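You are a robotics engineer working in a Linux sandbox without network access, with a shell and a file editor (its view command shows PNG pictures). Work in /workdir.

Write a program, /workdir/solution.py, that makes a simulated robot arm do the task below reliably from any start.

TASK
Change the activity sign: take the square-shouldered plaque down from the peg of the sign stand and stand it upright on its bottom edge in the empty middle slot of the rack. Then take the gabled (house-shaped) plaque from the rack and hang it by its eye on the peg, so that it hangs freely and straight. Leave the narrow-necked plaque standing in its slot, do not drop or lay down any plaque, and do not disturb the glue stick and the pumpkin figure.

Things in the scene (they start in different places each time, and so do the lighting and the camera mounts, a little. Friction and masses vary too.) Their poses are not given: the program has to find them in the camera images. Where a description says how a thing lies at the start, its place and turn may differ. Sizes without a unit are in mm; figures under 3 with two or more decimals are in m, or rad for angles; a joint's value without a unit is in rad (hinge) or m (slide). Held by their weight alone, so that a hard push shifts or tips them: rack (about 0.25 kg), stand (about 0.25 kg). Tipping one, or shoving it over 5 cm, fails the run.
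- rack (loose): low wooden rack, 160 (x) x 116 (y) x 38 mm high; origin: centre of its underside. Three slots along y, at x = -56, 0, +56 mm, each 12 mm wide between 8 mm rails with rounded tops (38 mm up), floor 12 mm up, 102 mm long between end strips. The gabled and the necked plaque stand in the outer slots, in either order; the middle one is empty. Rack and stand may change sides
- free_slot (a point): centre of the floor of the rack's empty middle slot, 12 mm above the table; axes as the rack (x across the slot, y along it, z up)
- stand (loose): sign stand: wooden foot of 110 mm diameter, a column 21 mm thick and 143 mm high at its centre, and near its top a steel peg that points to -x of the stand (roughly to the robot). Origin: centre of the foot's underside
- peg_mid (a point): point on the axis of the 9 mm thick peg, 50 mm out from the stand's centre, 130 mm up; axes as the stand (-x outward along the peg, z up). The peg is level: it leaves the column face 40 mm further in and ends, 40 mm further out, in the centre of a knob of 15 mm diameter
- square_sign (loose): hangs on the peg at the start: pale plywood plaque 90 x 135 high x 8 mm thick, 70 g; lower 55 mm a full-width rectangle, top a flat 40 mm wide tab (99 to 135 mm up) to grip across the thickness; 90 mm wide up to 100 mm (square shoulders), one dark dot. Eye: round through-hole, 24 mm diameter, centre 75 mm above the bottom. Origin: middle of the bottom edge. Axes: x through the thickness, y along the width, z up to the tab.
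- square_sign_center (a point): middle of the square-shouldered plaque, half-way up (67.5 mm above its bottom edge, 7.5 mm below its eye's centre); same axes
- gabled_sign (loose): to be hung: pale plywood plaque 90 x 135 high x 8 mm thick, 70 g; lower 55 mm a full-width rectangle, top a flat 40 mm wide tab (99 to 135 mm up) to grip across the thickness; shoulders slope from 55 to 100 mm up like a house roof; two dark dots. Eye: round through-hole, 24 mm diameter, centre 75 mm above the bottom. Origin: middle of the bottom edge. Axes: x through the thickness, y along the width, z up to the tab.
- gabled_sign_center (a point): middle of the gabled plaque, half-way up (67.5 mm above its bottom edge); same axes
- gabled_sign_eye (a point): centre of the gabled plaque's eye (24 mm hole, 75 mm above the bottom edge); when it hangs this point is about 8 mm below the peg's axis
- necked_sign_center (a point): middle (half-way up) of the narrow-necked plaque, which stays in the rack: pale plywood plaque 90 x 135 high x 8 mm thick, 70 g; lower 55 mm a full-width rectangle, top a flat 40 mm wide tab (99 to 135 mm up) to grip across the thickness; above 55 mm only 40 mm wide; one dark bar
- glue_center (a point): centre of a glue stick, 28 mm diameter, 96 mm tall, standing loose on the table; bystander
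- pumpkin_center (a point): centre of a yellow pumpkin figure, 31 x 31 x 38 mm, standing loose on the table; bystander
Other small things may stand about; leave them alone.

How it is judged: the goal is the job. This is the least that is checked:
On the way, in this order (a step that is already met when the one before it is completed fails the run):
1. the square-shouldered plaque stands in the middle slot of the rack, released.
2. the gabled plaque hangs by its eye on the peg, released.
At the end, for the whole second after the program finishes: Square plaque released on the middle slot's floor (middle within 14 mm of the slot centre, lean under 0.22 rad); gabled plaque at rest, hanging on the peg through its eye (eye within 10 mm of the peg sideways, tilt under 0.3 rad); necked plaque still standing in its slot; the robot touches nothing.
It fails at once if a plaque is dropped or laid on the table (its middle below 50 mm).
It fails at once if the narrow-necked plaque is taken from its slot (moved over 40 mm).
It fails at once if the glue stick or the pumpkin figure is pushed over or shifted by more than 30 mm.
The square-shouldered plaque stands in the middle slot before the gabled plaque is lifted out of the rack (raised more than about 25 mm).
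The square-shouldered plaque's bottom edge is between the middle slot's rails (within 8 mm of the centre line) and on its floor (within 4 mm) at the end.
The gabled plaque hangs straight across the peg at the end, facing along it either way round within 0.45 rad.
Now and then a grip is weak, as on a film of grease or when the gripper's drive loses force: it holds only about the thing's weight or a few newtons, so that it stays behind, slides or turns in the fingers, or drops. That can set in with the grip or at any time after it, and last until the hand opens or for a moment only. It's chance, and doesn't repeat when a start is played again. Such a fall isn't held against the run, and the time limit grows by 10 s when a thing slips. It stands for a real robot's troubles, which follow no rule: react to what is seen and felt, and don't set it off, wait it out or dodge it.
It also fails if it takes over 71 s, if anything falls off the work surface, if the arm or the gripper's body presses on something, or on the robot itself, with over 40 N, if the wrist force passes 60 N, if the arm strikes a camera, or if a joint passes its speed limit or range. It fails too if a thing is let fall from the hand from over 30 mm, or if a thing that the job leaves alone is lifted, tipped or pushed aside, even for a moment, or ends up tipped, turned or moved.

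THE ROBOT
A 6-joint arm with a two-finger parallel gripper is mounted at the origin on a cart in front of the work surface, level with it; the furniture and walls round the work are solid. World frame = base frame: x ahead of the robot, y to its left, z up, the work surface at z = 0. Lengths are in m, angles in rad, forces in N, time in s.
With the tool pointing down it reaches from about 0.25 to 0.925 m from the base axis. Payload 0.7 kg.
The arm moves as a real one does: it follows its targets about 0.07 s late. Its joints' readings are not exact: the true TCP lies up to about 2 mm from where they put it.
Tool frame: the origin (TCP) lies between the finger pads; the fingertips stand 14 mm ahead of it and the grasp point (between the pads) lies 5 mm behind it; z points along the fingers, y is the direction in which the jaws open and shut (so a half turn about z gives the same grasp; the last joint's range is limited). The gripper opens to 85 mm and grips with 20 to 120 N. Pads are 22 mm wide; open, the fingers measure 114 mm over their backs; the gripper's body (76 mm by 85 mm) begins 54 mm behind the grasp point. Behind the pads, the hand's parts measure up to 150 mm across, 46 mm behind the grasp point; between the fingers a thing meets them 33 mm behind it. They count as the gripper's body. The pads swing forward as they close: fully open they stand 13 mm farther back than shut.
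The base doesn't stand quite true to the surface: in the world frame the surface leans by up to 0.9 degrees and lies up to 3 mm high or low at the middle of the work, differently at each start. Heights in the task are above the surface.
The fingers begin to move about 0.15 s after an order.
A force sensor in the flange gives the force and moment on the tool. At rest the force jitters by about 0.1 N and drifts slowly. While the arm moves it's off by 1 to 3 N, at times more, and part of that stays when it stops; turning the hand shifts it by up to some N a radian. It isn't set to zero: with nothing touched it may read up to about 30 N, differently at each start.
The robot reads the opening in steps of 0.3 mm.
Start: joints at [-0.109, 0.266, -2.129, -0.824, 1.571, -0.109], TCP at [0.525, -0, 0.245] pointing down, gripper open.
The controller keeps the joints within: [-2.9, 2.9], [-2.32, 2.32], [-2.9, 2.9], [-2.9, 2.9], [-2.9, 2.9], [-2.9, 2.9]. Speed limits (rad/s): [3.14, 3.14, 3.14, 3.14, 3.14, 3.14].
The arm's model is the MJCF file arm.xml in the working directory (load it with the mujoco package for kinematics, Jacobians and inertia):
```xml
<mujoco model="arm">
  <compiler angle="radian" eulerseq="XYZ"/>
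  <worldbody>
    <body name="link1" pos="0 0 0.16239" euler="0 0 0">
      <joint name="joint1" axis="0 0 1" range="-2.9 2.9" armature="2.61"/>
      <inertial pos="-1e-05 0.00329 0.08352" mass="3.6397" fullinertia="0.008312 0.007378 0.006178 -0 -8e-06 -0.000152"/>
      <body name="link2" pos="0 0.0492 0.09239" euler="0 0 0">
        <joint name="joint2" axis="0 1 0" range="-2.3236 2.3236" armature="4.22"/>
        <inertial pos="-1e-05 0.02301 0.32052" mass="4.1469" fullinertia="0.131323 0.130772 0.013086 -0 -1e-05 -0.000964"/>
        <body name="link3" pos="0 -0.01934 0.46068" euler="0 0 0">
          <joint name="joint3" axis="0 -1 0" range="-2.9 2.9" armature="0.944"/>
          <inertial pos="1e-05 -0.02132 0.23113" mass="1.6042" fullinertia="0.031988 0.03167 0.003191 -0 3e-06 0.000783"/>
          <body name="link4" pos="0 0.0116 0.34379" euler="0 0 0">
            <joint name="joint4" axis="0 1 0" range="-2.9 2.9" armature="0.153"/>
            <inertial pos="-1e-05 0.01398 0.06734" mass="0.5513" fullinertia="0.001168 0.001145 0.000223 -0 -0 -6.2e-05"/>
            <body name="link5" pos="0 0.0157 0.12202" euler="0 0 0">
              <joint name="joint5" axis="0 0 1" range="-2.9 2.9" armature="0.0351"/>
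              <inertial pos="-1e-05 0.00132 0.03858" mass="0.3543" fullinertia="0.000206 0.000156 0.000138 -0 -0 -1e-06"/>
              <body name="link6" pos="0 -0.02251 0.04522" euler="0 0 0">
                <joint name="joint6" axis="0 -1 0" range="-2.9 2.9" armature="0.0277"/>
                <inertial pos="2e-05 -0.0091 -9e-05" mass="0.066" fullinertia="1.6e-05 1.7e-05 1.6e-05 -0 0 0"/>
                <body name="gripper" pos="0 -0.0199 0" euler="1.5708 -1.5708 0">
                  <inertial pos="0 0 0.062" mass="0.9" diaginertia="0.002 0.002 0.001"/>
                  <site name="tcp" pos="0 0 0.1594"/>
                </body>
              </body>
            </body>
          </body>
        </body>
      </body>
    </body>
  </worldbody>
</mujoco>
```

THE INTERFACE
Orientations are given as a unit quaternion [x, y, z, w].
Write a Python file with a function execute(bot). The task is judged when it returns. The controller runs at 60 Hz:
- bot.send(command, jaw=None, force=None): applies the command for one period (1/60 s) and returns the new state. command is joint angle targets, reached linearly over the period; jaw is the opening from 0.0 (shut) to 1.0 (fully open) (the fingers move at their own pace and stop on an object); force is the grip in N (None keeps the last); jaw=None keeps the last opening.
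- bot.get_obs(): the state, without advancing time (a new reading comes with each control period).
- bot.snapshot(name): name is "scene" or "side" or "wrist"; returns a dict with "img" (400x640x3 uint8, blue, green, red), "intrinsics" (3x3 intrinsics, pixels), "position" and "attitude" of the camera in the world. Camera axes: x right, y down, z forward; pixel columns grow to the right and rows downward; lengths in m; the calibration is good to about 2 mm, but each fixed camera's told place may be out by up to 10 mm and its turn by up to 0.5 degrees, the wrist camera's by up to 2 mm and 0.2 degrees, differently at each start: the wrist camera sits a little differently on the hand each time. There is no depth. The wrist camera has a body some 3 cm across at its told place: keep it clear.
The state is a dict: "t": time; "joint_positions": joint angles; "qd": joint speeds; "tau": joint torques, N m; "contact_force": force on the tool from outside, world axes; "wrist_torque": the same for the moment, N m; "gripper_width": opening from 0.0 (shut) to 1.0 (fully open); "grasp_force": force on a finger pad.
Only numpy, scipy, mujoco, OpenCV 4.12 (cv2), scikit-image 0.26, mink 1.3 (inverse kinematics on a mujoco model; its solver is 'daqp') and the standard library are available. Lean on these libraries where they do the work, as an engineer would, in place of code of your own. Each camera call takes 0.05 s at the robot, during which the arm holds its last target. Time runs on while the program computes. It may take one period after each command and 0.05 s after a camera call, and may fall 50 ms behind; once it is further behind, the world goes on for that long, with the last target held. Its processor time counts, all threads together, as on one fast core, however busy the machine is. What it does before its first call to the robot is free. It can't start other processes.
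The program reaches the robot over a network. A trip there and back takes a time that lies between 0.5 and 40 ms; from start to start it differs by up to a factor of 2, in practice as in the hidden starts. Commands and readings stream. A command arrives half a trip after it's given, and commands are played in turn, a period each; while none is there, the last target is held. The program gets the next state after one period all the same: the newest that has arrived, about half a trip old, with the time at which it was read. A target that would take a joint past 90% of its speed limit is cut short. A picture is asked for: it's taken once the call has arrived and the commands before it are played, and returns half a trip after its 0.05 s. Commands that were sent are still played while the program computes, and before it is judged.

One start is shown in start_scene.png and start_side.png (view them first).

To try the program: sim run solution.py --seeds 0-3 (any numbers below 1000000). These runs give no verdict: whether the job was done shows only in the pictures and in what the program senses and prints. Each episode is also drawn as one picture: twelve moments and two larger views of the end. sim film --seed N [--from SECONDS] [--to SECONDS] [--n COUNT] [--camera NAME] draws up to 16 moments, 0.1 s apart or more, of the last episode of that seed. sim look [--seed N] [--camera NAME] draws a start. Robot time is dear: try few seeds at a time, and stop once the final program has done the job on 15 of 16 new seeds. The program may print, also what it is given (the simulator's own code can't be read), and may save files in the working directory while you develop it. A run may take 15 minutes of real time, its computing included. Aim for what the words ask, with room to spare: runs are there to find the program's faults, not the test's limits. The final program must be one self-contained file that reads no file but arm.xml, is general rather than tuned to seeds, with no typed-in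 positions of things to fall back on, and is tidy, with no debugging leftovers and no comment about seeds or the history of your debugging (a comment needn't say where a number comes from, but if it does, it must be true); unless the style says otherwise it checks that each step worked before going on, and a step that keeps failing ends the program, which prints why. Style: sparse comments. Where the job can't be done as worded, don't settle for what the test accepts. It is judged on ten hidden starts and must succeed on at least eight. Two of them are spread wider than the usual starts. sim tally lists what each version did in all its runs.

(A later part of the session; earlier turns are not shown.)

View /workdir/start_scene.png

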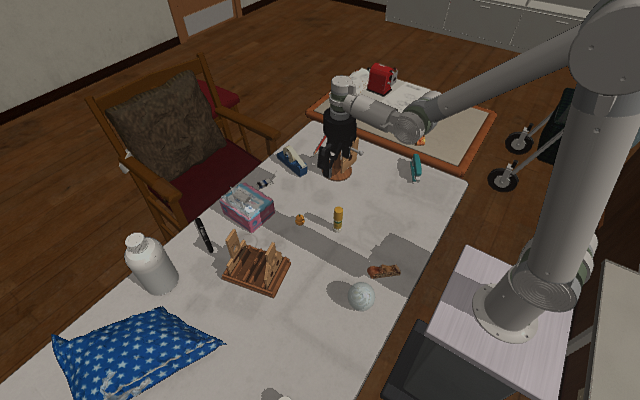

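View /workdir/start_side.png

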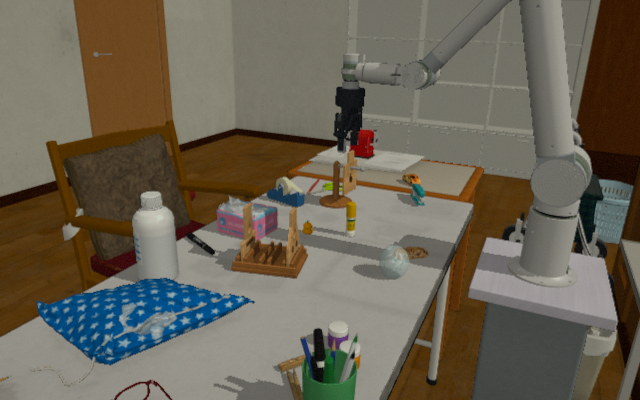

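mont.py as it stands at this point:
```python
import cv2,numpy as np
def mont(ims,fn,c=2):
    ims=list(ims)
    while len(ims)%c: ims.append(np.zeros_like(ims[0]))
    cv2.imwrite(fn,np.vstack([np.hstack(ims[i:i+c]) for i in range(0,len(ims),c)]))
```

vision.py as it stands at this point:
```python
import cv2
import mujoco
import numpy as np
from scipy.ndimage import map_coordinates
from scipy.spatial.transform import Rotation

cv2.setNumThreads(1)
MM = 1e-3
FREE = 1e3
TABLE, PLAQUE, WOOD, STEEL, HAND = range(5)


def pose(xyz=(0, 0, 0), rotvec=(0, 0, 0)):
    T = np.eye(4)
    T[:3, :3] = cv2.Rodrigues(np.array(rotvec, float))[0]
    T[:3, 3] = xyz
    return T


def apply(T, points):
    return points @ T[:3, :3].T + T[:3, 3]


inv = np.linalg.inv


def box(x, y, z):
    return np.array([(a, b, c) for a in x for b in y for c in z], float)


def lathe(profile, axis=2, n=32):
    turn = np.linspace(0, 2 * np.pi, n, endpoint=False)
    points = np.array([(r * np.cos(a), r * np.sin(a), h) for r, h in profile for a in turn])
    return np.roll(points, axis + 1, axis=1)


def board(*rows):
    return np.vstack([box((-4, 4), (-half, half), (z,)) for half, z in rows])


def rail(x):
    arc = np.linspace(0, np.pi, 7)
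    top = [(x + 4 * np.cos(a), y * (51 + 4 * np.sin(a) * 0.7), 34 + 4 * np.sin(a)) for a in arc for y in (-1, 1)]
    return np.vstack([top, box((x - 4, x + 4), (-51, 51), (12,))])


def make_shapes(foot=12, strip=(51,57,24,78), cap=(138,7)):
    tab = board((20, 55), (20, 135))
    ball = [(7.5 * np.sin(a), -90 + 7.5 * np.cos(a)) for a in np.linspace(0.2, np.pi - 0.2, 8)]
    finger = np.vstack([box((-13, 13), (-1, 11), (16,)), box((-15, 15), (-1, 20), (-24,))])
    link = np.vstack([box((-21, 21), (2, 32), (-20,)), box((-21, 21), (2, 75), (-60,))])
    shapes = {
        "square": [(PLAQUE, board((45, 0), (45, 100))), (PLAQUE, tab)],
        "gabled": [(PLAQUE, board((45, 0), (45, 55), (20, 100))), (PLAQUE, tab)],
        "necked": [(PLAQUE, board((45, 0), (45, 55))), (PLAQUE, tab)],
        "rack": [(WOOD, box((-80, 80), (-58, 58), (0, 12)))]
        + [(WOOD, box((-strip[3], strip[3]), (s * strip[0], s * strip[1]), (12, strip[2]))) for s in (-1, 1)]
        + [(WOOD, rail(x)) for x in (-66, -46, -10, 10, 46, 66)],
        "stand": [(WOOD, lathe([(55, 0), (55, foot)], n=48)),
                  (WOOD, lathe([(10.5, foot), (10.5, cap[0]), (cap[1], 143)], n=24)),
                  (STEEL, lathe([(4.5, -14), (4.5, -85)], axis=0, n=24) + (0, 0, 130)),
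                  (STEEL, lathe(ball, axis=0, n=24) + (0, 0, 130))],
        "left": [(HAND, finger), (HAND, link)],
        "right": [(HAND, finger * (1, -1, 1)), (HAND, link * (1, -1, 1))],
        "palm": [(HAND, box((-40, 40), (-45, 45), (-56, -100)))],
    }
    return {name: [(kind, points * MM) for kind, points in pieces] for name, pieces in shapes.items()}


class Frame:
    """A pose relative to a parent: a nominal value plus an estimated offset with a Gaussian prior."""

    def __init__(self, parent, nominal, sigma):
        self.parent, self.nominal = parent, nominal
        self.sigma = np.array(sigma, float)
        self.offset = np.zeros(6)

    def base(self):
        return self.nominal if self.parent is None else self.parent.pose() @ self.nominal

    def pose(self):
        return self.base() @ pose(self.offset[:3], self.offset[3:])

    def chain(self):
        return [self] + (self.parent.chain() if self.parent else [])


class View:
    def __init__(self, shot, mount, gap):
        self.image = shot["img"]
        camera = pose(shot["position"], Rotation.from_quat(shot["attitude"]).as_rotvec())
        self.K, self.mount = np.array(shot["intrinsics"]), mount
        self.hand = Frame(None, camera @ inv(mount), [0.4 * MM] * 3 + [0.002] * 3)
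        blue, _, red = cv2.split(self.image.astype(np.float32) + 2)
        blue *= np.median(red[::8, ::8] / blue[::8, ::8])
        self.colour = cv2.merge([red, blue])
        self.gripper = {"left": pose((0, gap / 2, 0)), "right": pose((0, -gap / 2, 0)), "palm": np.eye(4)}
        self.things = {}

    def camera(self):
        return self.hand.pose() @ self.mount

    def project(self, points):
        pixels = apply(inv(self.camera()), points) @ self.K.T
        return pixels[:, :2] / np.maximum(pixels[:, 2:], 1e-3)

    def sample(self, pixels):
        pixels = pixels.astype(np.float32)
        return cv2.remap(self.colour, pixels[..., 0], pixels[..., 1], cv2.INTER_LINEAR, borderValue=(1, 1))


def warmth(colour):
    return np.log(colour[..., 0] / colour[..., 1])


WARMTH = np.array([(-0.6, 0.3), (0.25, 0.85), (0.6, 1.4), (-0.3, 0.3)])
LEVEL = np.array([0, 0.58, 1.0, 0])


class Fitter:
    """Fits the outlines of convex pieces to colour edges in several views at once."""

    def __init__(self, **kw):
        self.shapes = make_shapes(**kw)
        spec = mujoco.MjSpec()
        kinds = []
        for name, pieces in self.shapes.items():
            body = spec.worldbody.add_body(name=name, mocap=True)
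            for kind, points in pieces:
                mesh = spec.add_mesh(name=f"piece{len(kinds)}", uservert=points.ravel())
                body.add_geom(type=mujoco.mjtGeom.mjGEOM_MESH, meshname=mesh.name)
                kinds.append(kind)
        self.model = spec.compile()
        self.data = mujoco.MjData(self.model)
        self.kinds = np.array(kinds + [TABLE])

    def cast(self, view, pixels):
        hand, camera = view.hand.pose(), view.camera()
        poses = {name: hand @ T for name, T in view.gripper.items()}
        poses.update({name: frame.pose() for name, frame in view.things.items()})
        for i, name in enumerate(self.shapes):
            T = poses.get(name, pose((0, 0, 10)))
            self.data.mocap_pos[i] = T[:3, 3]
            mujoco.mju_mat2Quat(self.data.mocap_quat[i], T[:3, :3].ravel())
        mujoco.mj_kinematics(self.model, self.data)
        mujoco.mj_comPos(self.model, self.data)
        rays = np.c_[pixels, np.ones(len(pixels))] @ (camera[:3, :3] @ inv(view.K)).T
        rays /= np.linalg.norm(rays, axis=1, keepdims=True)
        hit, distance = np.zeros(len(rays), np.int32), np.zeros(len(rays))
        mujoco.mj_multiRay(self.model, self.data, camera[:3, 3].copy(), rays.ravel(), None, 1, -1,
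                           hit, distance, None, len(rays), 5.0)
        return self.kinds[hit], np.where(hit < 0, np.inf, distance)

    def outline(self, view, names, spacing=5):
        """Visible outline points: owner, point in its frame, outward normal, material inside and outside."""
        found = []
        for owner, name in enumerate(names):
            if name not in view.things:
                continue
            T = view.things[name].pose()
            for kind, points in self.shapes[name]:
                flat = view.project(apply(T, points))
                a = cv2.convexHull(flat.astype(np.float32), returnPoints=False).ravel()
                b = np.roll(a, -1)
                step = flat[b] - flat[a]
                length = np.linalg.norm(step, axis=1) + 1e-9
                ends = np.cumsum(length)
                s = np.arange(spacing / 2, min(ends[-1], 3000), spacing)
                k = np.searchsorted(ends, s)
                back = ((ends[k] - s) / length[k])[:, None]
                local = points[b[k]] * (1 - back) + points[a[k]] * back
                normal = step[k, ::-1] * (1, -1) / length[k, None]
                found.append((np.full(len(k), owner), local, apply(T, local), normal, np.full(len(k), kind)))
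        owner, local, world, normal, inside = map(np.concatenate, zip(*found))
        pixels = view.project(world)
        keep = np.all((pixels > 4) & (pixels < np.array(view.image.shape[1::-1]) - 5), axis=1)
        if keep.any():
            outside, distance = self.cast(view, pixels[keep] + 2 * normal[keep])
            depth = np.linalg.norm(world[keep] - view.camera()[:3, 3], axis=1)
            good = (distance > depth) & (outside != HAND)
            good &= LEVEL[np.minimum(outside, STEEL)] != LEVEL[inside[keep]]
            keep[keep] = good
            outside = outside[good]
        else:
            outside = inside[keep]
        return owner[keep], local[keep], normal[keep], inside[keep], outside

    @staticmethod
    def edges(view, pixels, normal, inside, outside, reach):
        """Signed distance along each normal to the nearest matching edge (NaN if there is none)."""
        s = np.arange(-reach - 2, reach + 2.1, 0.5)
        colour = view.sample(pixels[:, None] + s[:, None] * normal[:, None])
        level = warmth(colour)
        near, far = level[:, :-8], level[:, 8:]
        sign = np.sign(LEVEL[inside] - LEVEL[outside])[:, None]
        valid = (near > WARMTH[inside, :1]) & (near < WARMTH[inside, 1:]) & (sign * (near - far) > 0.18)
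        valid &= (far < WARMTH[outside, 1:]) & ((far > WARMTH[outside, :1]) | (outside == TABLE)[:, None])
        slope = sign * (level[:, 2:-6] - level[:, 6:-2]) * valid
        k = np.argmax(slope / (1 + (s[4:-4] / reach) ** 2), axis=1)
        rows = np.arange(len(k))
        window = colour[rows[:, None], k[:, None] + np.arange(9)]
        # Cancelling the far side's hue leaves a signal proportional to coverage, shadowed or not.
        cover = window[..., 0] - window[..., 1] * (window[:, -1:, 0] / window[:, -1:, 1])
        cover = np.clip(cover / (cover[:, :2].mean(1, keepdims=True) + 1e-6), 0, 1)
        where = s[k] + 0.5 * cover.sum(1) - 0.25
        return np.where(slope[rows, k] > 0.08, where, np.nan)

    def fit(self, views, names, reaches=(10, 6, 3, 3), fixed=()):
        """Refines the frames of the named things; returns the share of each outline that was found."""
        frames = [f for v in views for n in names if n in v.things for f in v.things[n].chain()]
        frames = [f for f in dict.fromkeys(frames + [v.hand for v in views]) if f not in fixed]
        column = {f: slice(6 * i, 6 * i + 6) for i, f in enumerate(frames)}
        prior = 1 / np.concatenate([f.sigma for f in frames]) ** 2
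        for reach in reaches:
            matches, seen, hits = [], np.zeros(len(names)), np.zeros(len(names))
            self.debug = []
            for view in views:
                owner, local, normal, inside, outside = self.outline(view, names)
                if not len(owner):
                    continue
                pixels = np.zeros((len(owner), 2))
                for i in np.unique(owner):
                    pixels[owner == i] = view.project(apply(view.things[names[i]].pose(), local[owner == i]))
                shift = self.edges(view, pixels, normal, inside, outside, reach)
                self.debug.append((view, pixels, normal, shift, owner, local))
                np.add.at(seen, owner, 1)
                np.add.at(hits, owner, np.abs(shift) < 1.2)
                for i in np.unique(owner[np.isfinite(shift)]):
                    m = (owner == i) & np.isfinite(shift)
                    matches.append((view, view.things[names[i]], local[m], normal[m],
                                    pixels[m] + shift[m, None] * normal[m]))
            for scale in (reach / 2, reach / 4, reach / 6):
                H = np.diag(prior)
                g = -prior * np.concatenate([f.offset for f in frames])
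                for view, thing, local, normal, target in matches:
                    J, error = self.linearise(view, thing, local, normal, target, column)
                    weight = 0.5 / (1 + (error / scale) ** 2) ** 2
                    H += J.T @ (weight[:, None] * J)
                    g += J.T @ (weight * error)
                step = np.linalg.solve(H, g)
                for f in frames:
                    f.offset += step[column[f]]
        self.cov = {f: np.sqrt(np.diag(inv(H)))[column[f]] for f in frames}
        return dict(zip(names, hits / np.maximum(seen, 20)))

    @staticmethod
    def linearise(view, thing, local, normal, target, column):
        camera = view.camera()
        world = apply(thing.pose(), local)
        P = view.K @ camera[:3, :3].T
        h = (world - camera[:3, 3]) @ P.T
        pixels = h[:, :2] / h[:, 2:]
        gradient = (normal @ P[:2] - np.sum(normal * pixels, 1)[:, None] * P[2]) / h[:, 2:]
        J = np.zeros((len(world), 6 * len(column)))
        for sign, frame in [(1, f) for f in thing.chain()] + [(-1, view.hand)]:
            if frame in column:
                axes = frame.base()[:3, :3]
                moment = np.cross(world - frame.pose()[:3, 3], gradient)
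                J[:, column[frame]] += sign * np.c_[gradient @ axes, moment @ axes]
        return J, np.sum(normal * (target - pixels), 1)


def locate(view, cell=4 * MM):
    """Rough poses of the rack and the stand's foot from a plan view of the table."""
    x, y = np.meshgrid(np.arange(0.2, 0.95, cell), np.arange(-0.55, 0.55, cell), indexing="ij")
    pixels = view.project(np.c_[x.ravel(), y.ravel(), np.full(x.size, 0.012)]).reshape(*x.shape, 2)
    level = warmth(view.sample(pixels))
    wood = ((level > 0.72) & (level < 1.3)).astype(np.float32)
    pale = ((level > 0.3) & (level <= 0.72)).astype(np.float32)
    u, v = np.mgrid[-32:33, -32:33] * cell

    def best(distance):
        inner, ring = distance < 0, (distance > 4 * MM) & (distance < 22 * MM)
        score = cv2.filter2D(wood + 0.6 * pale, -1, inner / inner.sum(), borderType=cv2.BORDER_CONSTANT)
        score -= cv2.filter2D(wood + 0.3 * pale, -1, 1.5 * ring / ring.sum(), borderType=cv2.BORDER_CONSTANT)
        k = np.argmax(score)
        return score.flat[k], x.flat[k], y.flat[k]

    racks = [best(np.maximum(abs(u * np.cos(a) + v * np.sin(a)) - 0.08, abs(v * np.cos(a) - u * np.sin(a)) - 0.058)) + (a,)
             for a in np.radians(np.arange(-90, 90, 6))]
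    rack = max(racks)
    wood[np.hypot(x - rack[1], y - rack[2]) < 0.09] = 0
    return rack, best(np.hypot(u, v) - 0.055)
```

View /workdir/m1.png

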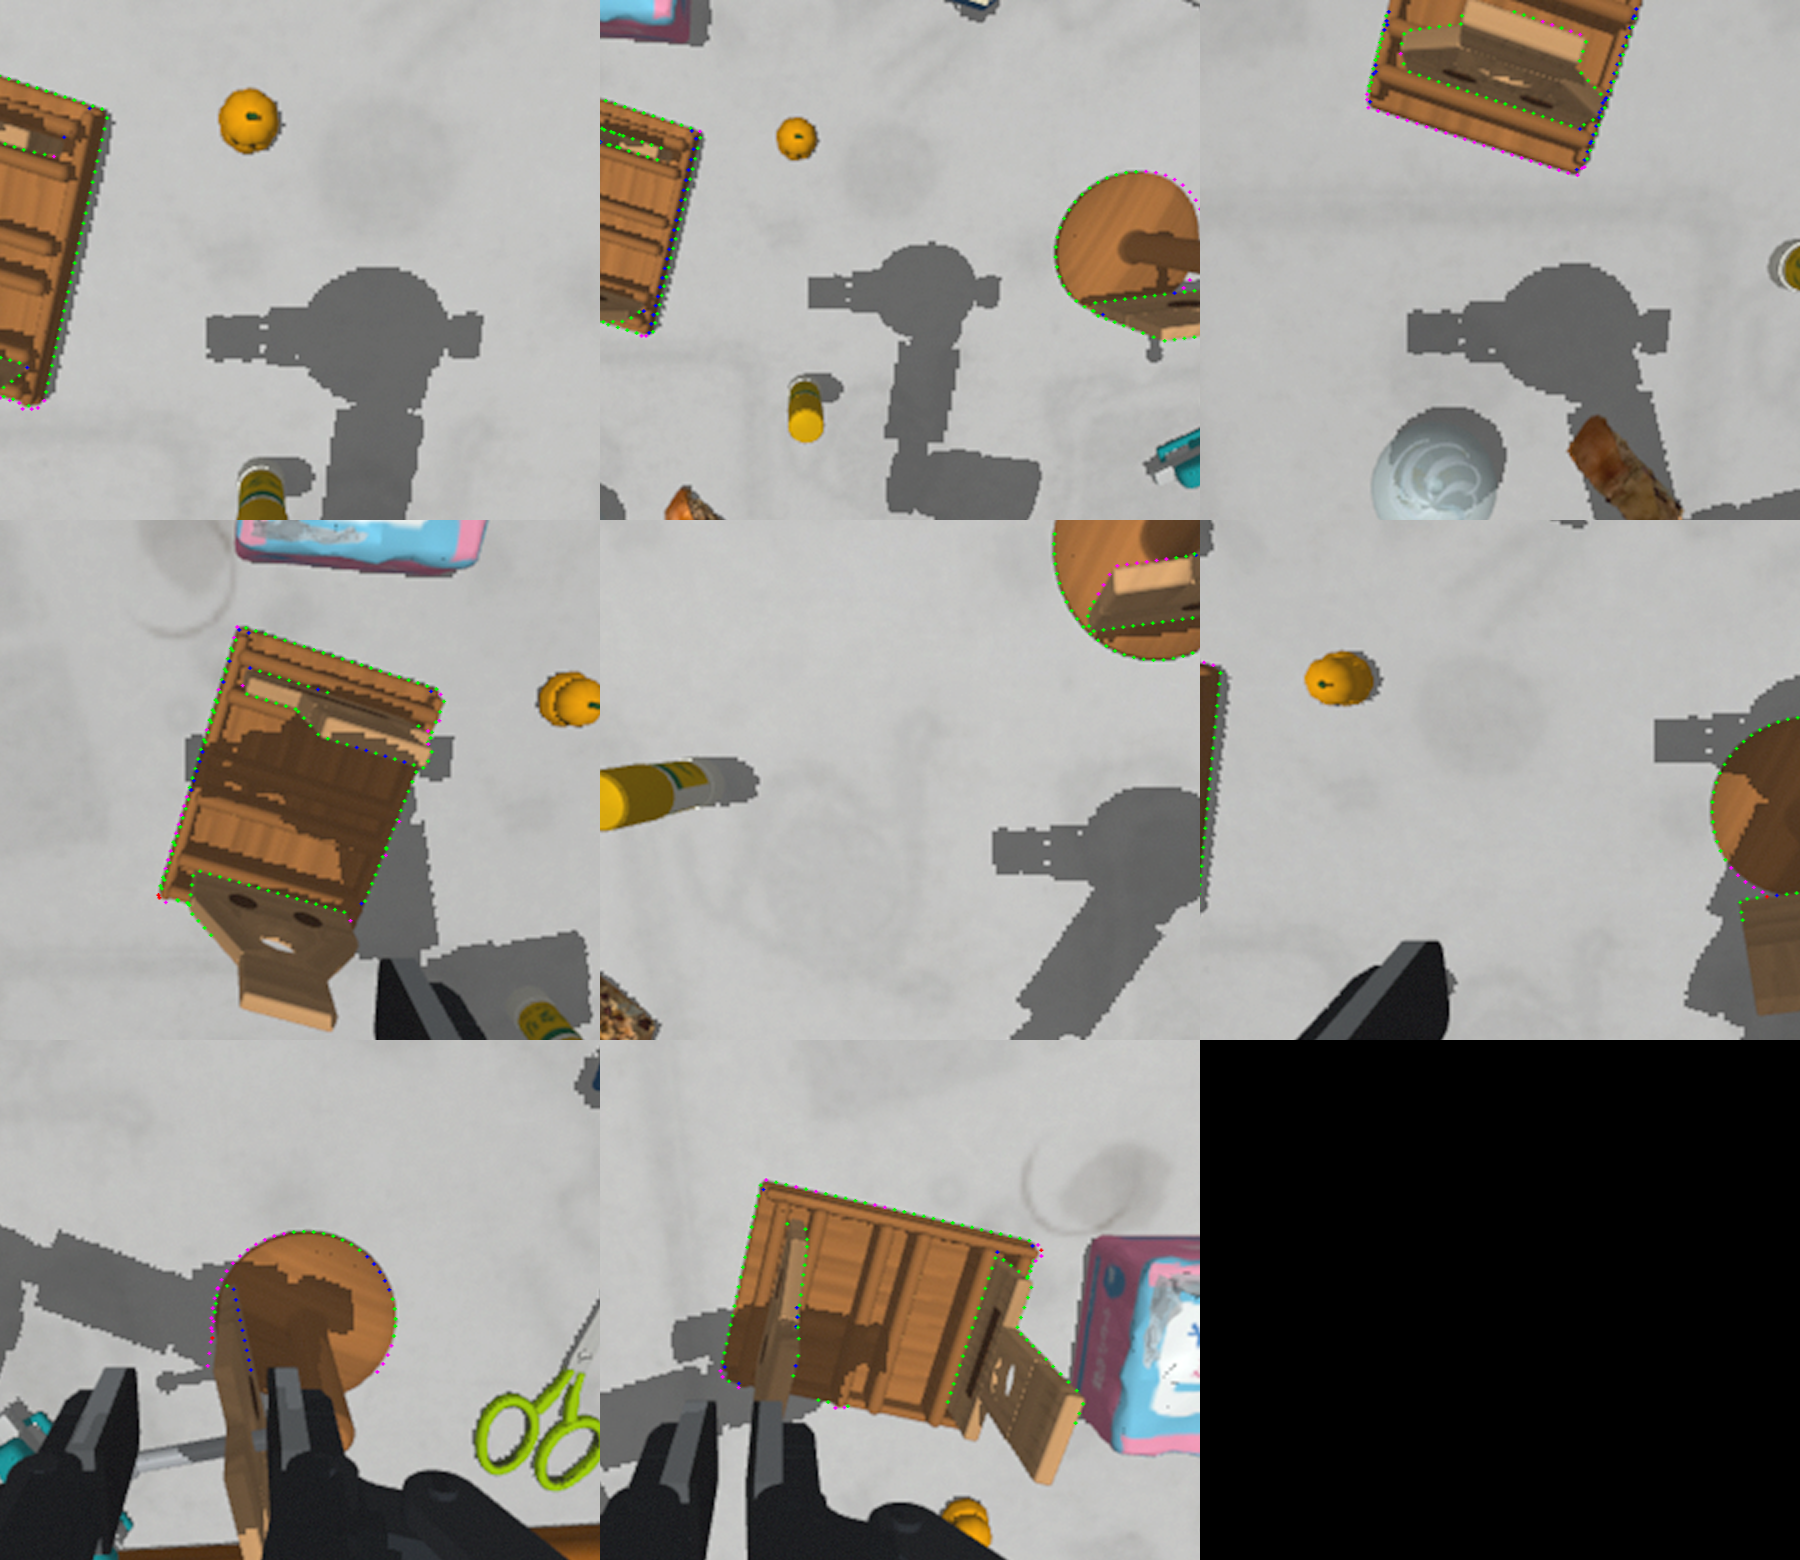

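```bash
cd /workdir; python - <<'E'
s=open('vision.py').read()
s=s.replace('''    link = np.vstack([box((-21, 21), (2, 32), (-20,)), box((-21, 21), (2, 75), (-60,))])''','''    link = np.vstack([box((-14, 14), (2, 30), (-22,)), box((-21, 21), (2, 75), (-60,))])''')
s=s.replace('''box((-40, 40), (-45, 45), (-56, -100))''','''box((-40, 40), (-45, 45), (-88, -100))''')
open('vision.py','w').write(s)
E
cat > task0.py <<'E'
from vision import *
DT=1/60
class Arm:
    def __init__(self, bot):
        self.bot = bot
        self.model = mujoco.MjModel.from_xml_path("arm.xml")
        self.data = mujoco.MjData(self.model)
        self.state = bot.get_obs()
        self.q = np.array(self.state["joint_positions"])
        self.target = self.forward(self.q)
    def forward(self, q):
        self.data.qpos[:] = q
        mujoco.mj_kinematics(self.model, self.data)
        T = np.eye(4)
        T[:3, :3], T[:3, 3] = self.data.site_xmat[0].reshape(3, 3), self.data.site_xpos[0]
        return T
    def solve(self, T, q):
        J = np.zeros((6, 6))
        for _ in range(40):
            now = self.forward(q)
            error = np.r_[T[:3, 3] - now[:3, 3], cv2.Rodrigues(T[:3, :3] @ now[:3, :3].T)[0].ravel()]
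            if abs(error).max() < 3e-5:
                return q
            mujoco.mj_comPos(self.model, self.data)
            mujoco.mj_jacSite(self.model, self.data, J[:3], J[3:], 0)
            q = q + np.clip(np.linalg.solve(J, error), -0.3, 0.3)
    def hand(self): return self.forward(self.state["joint_positions"])
    def hold(self,t,jaw=None,force=None):
        for _ in range(round(t/DT)): self.state=self.bot.send(self.q,jaw,force)
    def move(self,T,speed=0.3,jaw=None,settle=.3):
        start=self.target; d=T[:3,3]-start[:3,3]; r=Rotation.from_matrix(T[:3,:3]@start[:3,:3].T).as_rotvec()
        L=np.linalg.norm(d); n=int(max(L/speed,np.sqrt(5.8*L/1.5),np.linalg.norm(r)/1.2,.3)/DT)
        for s in np.arange(1,n+1)/n:
            s=s**3*(10-15*s+6*s*s); P=pose(rotvec=r*s)@start; P[:3,3]=start[:3,3]+d*s
            self.q=self.solve(P,self.q); self.state=self.bot.send(self.q,jaw)
        self.target=T; self.hold(settle)
G=np.array([[0,1,0,0],[1,0,0,0],[0,0,-1,.113],[0,0,0,1.]])
def execute(bot):
    np.set_printoptions(precision=4,suppress=True,linewidth=150)
    F=Fitter(); arm=Arm(bot); s=bot.snapshot('wrist')
    mount=inv(arm.hand())@pose(s['position'],Rotation.from_quat(s['attitude']).as_rotvec())
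    def look(things,held=None):
        v=View(bot.snapshot('wrist'),mount,arm.state['gripper_width']*.085); v.things=dict(things)
        if held: v.things[held[0]]=Frame(v.hand,held[1],[.002,.003,.003,.03,.005,.005])
        return v
    arm.move(pose((.04,0,.16))@arm.target,jaw=.35)
    v0=look({}); r,s=locate(v0); print(r,s)
    table=Frame(None,pose((.52,0,0)),[1e-6,1e-6,.003,.01,.01,1e-6])
    lo=[.05,.05,1e-5,1e-5,1e-5,1]; sl=[.002,.006,.0003,.003,.08,.03]
    rack=Frame(table,pose((r[1]-.52,r[2],0),(0,0,r[3])),lo)
    best=[]
    for k in(1,-1):
        th=dict(rack=rack,gabled=Frame(rack,pose((-.056*k,0,.012)),sl),necked=Frame(rack,pose((.056*k,0,.012)),sl)); v0.things=th
        sc=F.fit([v0],list(th),fixed=[table]); print(k,sc); best.append((sc['gabled']+sc['necked'],k,th))
    _,k,th=max(best,key=lambda b:b[0]); best=[]
    for yaw in np.arange(-.8,.81,.2):
        stand=Frame(table,pose((s[1]-.52,s[2],0),(0,0,yaw)),lo)
        eye=Frame(stand,pose((-.05,0,.1225)),[.02,.002,.0005,.05,.05,.2])
        t2=dict(stand=stand,square=Frame(eye,pose((0,0,-.075)),[1e-6]*6)); v0.things=t2
        sc=F.fit([v0],list(t2),(14,10,6,3),fixed=[table]); print(yaw,sc,stand.offset[5]+yaw,eye.offset[0]); best.append((sc['square'],t2))
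    th.update(max(best,key=lambda b:b[0])[1]); stand=th['stand']; v0.things=th
    V=[]
    for p in ((-.17,-.05,.13),(.03,-.05,.13)):
        arm.move(stand.pose()@pose(p)@G); V.append(look(th))
    print(F.fit(V,['stand','square']))
    arm.move(th['square'].pose()@pose((0,0,.06))@G); V.append(look(th))
    print(F.fit(V,['stand','square'],(4,3)),stand.offset,th['square'].parent.offset,V[-1].hand.offset)
    arm.move(th['square'].pose()@G,.1); look(th); arm.hold(.8,0,60); print(arm.state)
    held=inv(arm.hand())@th.pop('square').pose()
    def check(n,tag,more=()):
        v=look(th,(n,held)); sc=F.fit([v],[n,*more],(5,3,3),fixed=[table]); print(tag,sc,v.things[n].offset,v.hand.offset); return v.things[n].base(),held@pose(v.things[n].offset[:3],v.things[n].offset[3:])
    _,h=check('square','grip')
    x=(inv(stand.pose())@arm.target@held)[0,3]; S=stand.pose()
    arm.move(S@pose((x,0,.055))@inv(held)); check('square','lift')
    arm.move(S@pose((-.108,0,.055))@inv(held),.08); check('square','out')
    arm.move(S@pose((-.108,0,.175))@inv(held)); check('square','up')
    arm.move(rack.pose()@pose((0,0,.175))@inv(held)); _,h=check('square','over',['rack','gabled','necked'])
    arm.move(rack.pose()@pose((0,0,.05))@inv(h)); _,h=check('square','near',['rack','gabled','necked'])
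    arm.move(rack.pose()@pose((0,0,.012))@inv(h),.04); check('square','in')
    arm.hold(.6,.3); th['square']=Frame(rack,pose((0,0,.012)),sl); look(th)
    arm.move(pose((0,0,.1))@arm.target); V=[]
    for p in ((.11*k,-.04,.1),(-.14*k,-.04,.1)):
        arm.move(rack.pose()@pose(p)@G); V.append(look(th))
    arm.move(th['gabled'].pose()@pose((0,0,.06))@G); V.append(look(th))
    print(F.fit(V,['rack','square','gabled','necked']),[th[n].offset for n in ('square','gabled','necked')])
    arm.move(th['gabled'].pose()@G,.1); look(th); arm.hold(.8,0,60)
    held=inv(arm.hand())@th.pop('gabled').pose(); check('gabled','grip')
    arm.move(pose((0,0,.03))@arm.target); check('gabled','lift')
    arm.move(pose((0,0,.135))@arm.target); check('gabled','up')
    arm.move(S@pose((-.11,0,.175))@inv(held)); check('gabled','over',['stand']); print(stand.offset)
    arm.move(stand.pose()@pose((-.11,0,.055))@inv(held)); _,h=check('gabled','near',['stand']); print(stand.offset); S=stand.pose()
    arm.move(S@pose((-.108,0,.055))@inv(held))
    arm.move(S@pose((-.05,0,.055))@inv(held),.06);check('gabled','on',['stand']); print(stand.offset)
    arm.move(S@pose((-.05,0,.048))@inv(held),.06); arm.hold(.6,.3); look(th)
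    arm.move(pose((0,0,.08))@arm.target); look(th)
E
cat > rec.py <<'E'
import pickle,time,numpy as np
class Rec:
    def __init__(s,bot): s.bot=bot; s.log=[]; s.shots=[]; s.o=None
    def get_obs(s): s.o=s.bot.get_obs(); return s.o
    def send(s,q,jaw=None,force=None):
        s.o=s.bot.send(q,jaw,force); s.log.append((np.array(q),jaw,s.o)); return s.o
    def snapshot(s,n):
        r=s.bot.snapshot(n); s.shots.append(dict(r,name=n,obs=s.o)); return r
def run(fn,bot):
    r=Rec(bot); name=f'data/r_{int(time.time()*1000)}.pkl'; print(name)
    try: fn(r)
    finally: pickle.dump((r.log,r.shots),open(name,'wb'))
E
cat > dev0.py <<'E'
import sys; sys.path.insert(0,'/workdir')
import rec,task0
def execute(bot): rec.run(task0.execute,bot)
E
sim run dev0.py --seeds 0
```

```text
seed 0: ran (30.68 s, 0.26 s of it while the program computed)
  peaks (forces smoothed over 0.04 s; joint_speed as a share of its limit): {'wrist_N': 15.61, 'joint_speed': 0.87}
  printed:
    data/r_1799217389476.pkl
    (np.float32(0.85063934), np.float64(0.5800000000000003), np.float64(0.14200000000000057), np.float64(-0.3141592653589793)) (np.float32(0.80264395), np.float64(0.5600000000000003), np.float64(-0.2619999999999998))
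    1 {'rack': np.float64(0.7551020408163265), 'gabled': np.float64(0.8888888888888888), 'necked': np.float64(0.9166666666666666)}
    -1 {'rack': np.float64(0.6822429906542056), 'gabled': np.float64(0.8333333333333334), 'necked': np.float64(0.6206896551724138)}
    -0.8 {'stand': np.float64(0.5882352941176471), 'square': np.float64(0.24)} -0.6887874398117974 0.003454116606926548
    -0.6000000000000001 {'stand': np.float64(0.6666666666666666), 'square': np.float64(0.17307692307692307)} -0.46814105399754324 -0.0036969699397196984
    -0.40000000000000013 {'stand': np.float64(0.5849056603773585), 'square': np.float64(0.20408163265306123)} 0.12178421627199765 0.011311545832189645
    -0.20000000000000018 {'stand': np.float64(0.673469387755102), 'square': np.float64(0.25)} -0.35093010032060434 0.009625401950342512
    -2.220446049250313e-16 {'stand': np.float64(0.6923076923076923), 'square': np.float64(0.8367346938775511)} 0.0986045100111827 0.014240676439427682
    0.19999999999999973 {'stand': np.float64(0.6730769230769231), 'square': np.float64(0.8367346938775511)} 0.09883700341680163 0.014244262784960401
    0.3999999999999997 {'stand': np.float64(0.6862745098039216), 'square': np.float64(0.8367346938775511)} 0.09801446547460646 0.014253561867400693
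    0.5999999999999996 {'stand': np.float64(0.6923076923076923), 'square': np.float64(0.8367346938775511)} 0.09765130718185888 0.01425960973559286
    0.7999999999999996 {'stand': np.float64(0.47619047619047616), 'square': np.float64(0.13793103448275862)} 0.791279557230899 0.0044700249101651
    {'stand': np.float64(0.8405797101449275), 'square': np.float64(0.95)}
    {'stand': np.float64(0.8203883495145631), 'square': np.float64(0.9508928571428571)} [ 0.0021 -0.0058 -0.     -0.     -0.      0.1395] [ 0.0136  0.0002  0.      0.0038  0.0038 -0.0106] [ 0.0001  0.     -0.     -0.0003  0.0003  0.    ]
    {'t': 7.05, 'joint_positions': array([-0.5753,  0.5433, -2.0278, -0.995 ,  1.573 , -2.2761]), 'qd': array([ 0.0002, -0.0001,  0.0001,  0.0019,  0.0005, -0.0017]), 'tau': array([ -2.5271, -11.888 ,   5.231 ,  -2.8795,   0.3743,   0.5749]), 'contact_force': array([-3.6706, -0.1221, -5.8334]), 'wrist_torque': array([0.037 , 0.059 , 0.0127]), 'grasp_force': 59.73745286464691, 'gripper_width': 0.08524590163934424}
    grip {'square': np.float64(0.9767441860465116)} [ 0.0012 -0.0004 -0.0004  0.0055  0.0015 -0.    ] [0. 0. 0. 0. 0. 0.]
    lift {'square': np.float64(0.9302325581395349)} [ 0.0011 -0.0005 -0.0006  0.0052  0.0023 -0.0004] [0. 0. 0. 0. 0. 0.]
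    out {'square': np.float64(0.9534883720930233)} [ 0.0009 -0.0004 -0.0009  0.0082  0.0034 -0.0008] [0. 0. 0. 0. 0. 0.]
    up {'square': np.float64(0.9767441860465116)} [ 0.0009 -0.0005 -0.0008  0.0086  0.0031 -0.0007] [0. 0. 0. 0. 0. 0.]
    over {'square': np.float64(0.9767441860465116), 'rack': np.float64(0.9457364341085271), 'gabled': np.float64(0.9655172413793104), 'necked': np.float64(0.9629629629629629)} [ 0.001  -0.0001 -0.0007  0.0097  0.0024 -0.0003] [ 0.     -0.      0.0001 -0.0001 -0.0001 -0.    ]
    near {'square': np.float64(0.9767441860465116), 'rack': np.float64(0.6864406779661016), 'gabled': np.float64(0.9166666666666666), 'necked': np.float64(0.8695652173913043)} [ 0.0011  0.     -0.0004  0.0099  0.0016  0.    ] [ 0.     -0.      0.0001 -0.0002 -0.0002  0.    ]
    in {'square': np.float64(0.9375)} [0.0011 0.0003 0.     0.0047 0.0006 0.0003] [0. 0. 0. 0. 0. 0.]
    {'rack': np.float64(0.8594704684317719), 'square': np.float64(0.9333333333333333), 'gabled': np.float64(0.9735099337748344), 'necked': np.float64(0.9580838323353293)} [array([ 0.0016,  0.0006, -0.    ,  0.0002, -0.0009,  0.0028]), array([-0.0003, -0.0027, -0.    ,  0.0004, -0.0036,  0.0029]), array([-0.0003,  0.0023, -0.    ,  0.    ,  0.0013,  0.0034])]
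    grip {'gabled': np.float64(1.0)} [ 0.001  -0.0005 -0.0002  0.0028  0.0007 -0.    ] [0. 0. 0. 0. 0. 0.]
    lift {'gabled': np.float64(1.0)} [ 0.001   0.     -0.0005  0.007   0.0016 -0.0002] [0. 0. 0. 0. 0. 0.]
    up {'gabled': np.float64(0.9347826086956522)} [ 0.0009 -0.0002 -0.0006  0.0074  0.0022 -0.0007] [0. 0. 0. 0. 0. 0.]
    over {'gabled': np.float64(0.9565217391304348), 'stand': np.float64(0.5952380952380952)} [ 0.0009 -0.0005 -0.0006  0.0098  0.0026 -0.001 ] [ 0.     -0.     -0.     -0.0001  0.0002  0.    ]
    [ 0.0025 -0.0064 -0.     -0.     -0.      0.1176]
    near {'gabled': np.float64(0.9148936170212766), 'stand': np.float64(0.58)} [ 0.0009 -0.0005 -0.0007  0.0093  0.0026 -0.001 ] [ 0.     -0.     -0.     -0.      0.0001 -0.    ]
    [ 0.0028 -0.006  -0.     -0.     -0.      0.1155]
    on {'gabled': np.float64(0.9111111111111111), 'stand': np.float64(0.48)} [ 0.0011 -0.0001 -0.0003  0.0105  0.0013 -0.0006] [ 0.     -0.     -0.      0.      0.0001 -0.    ]
    [ 0.0017 -0.0057 -0.     -0.     -0.      0.1011]
seed 0 drawn, picture: /workdir/pics/film_2_0.png
1 run
```

View /workdir/pics/film_2_0.png

```bash
cd /workdir; python -c "
import pickle,glob
from mont import *
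l,o=pickle.load(open(sorted(glob.glob('data/r_*'))[-1],'rb'))
print(len(o))
mont([cv2.convertScaleAbs(s['img'][40:400,120:520],alpha=1.4) for s in o[2:]],'m1.png',5)
"; python -c "import matplotlib"
```

View /workdir/m1.png

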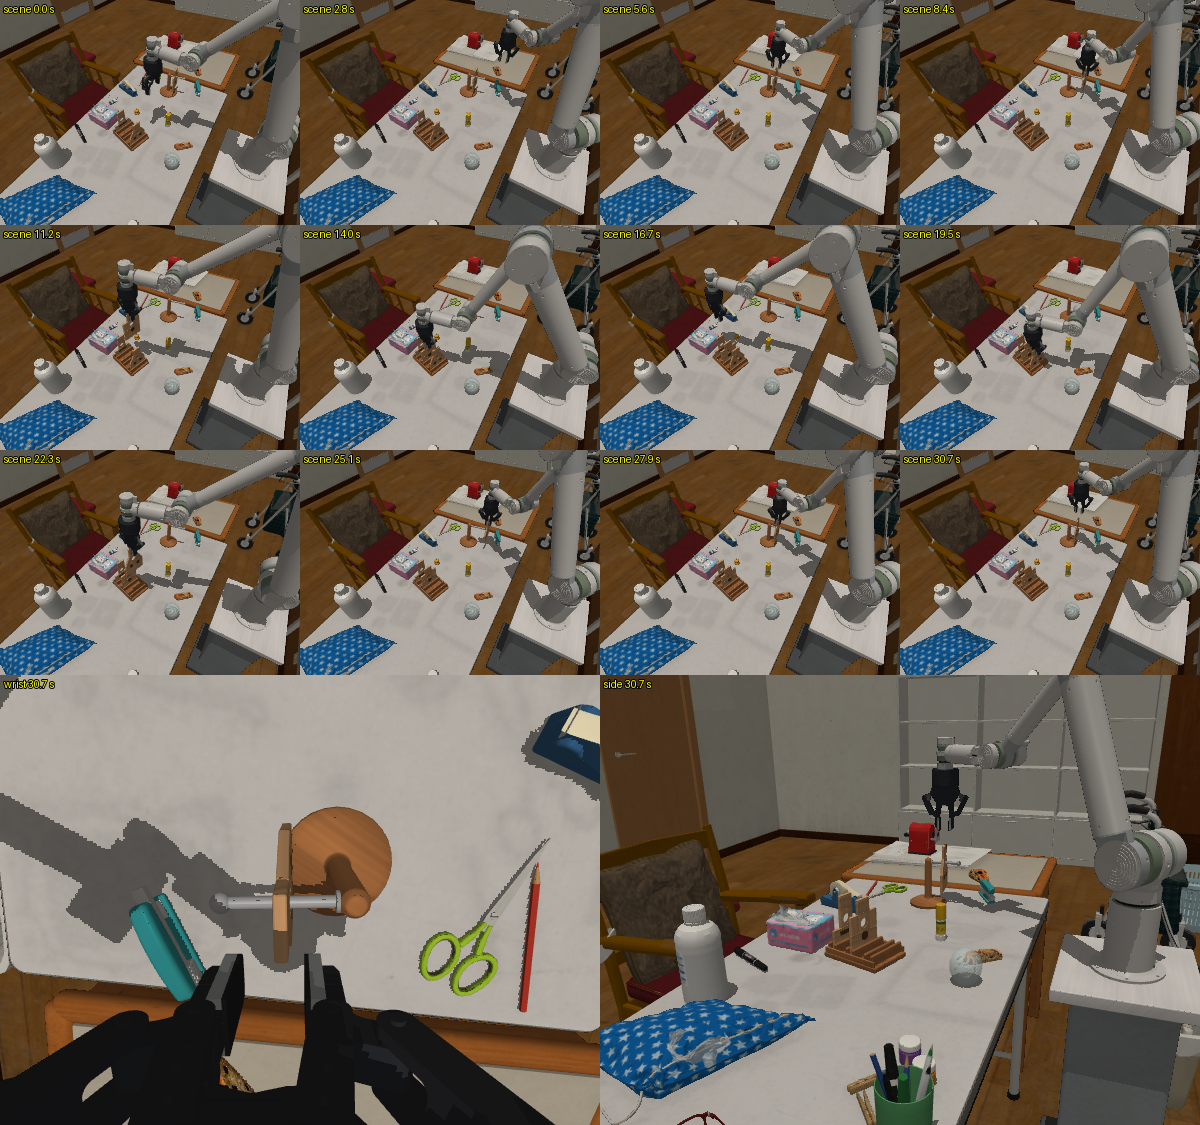

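```text
26
Traceback (most recent call last):
  File "<string>", line 1, in <module>
    import matplotlib
ModuleNotFoundError: No module named 'matplotlib'
```

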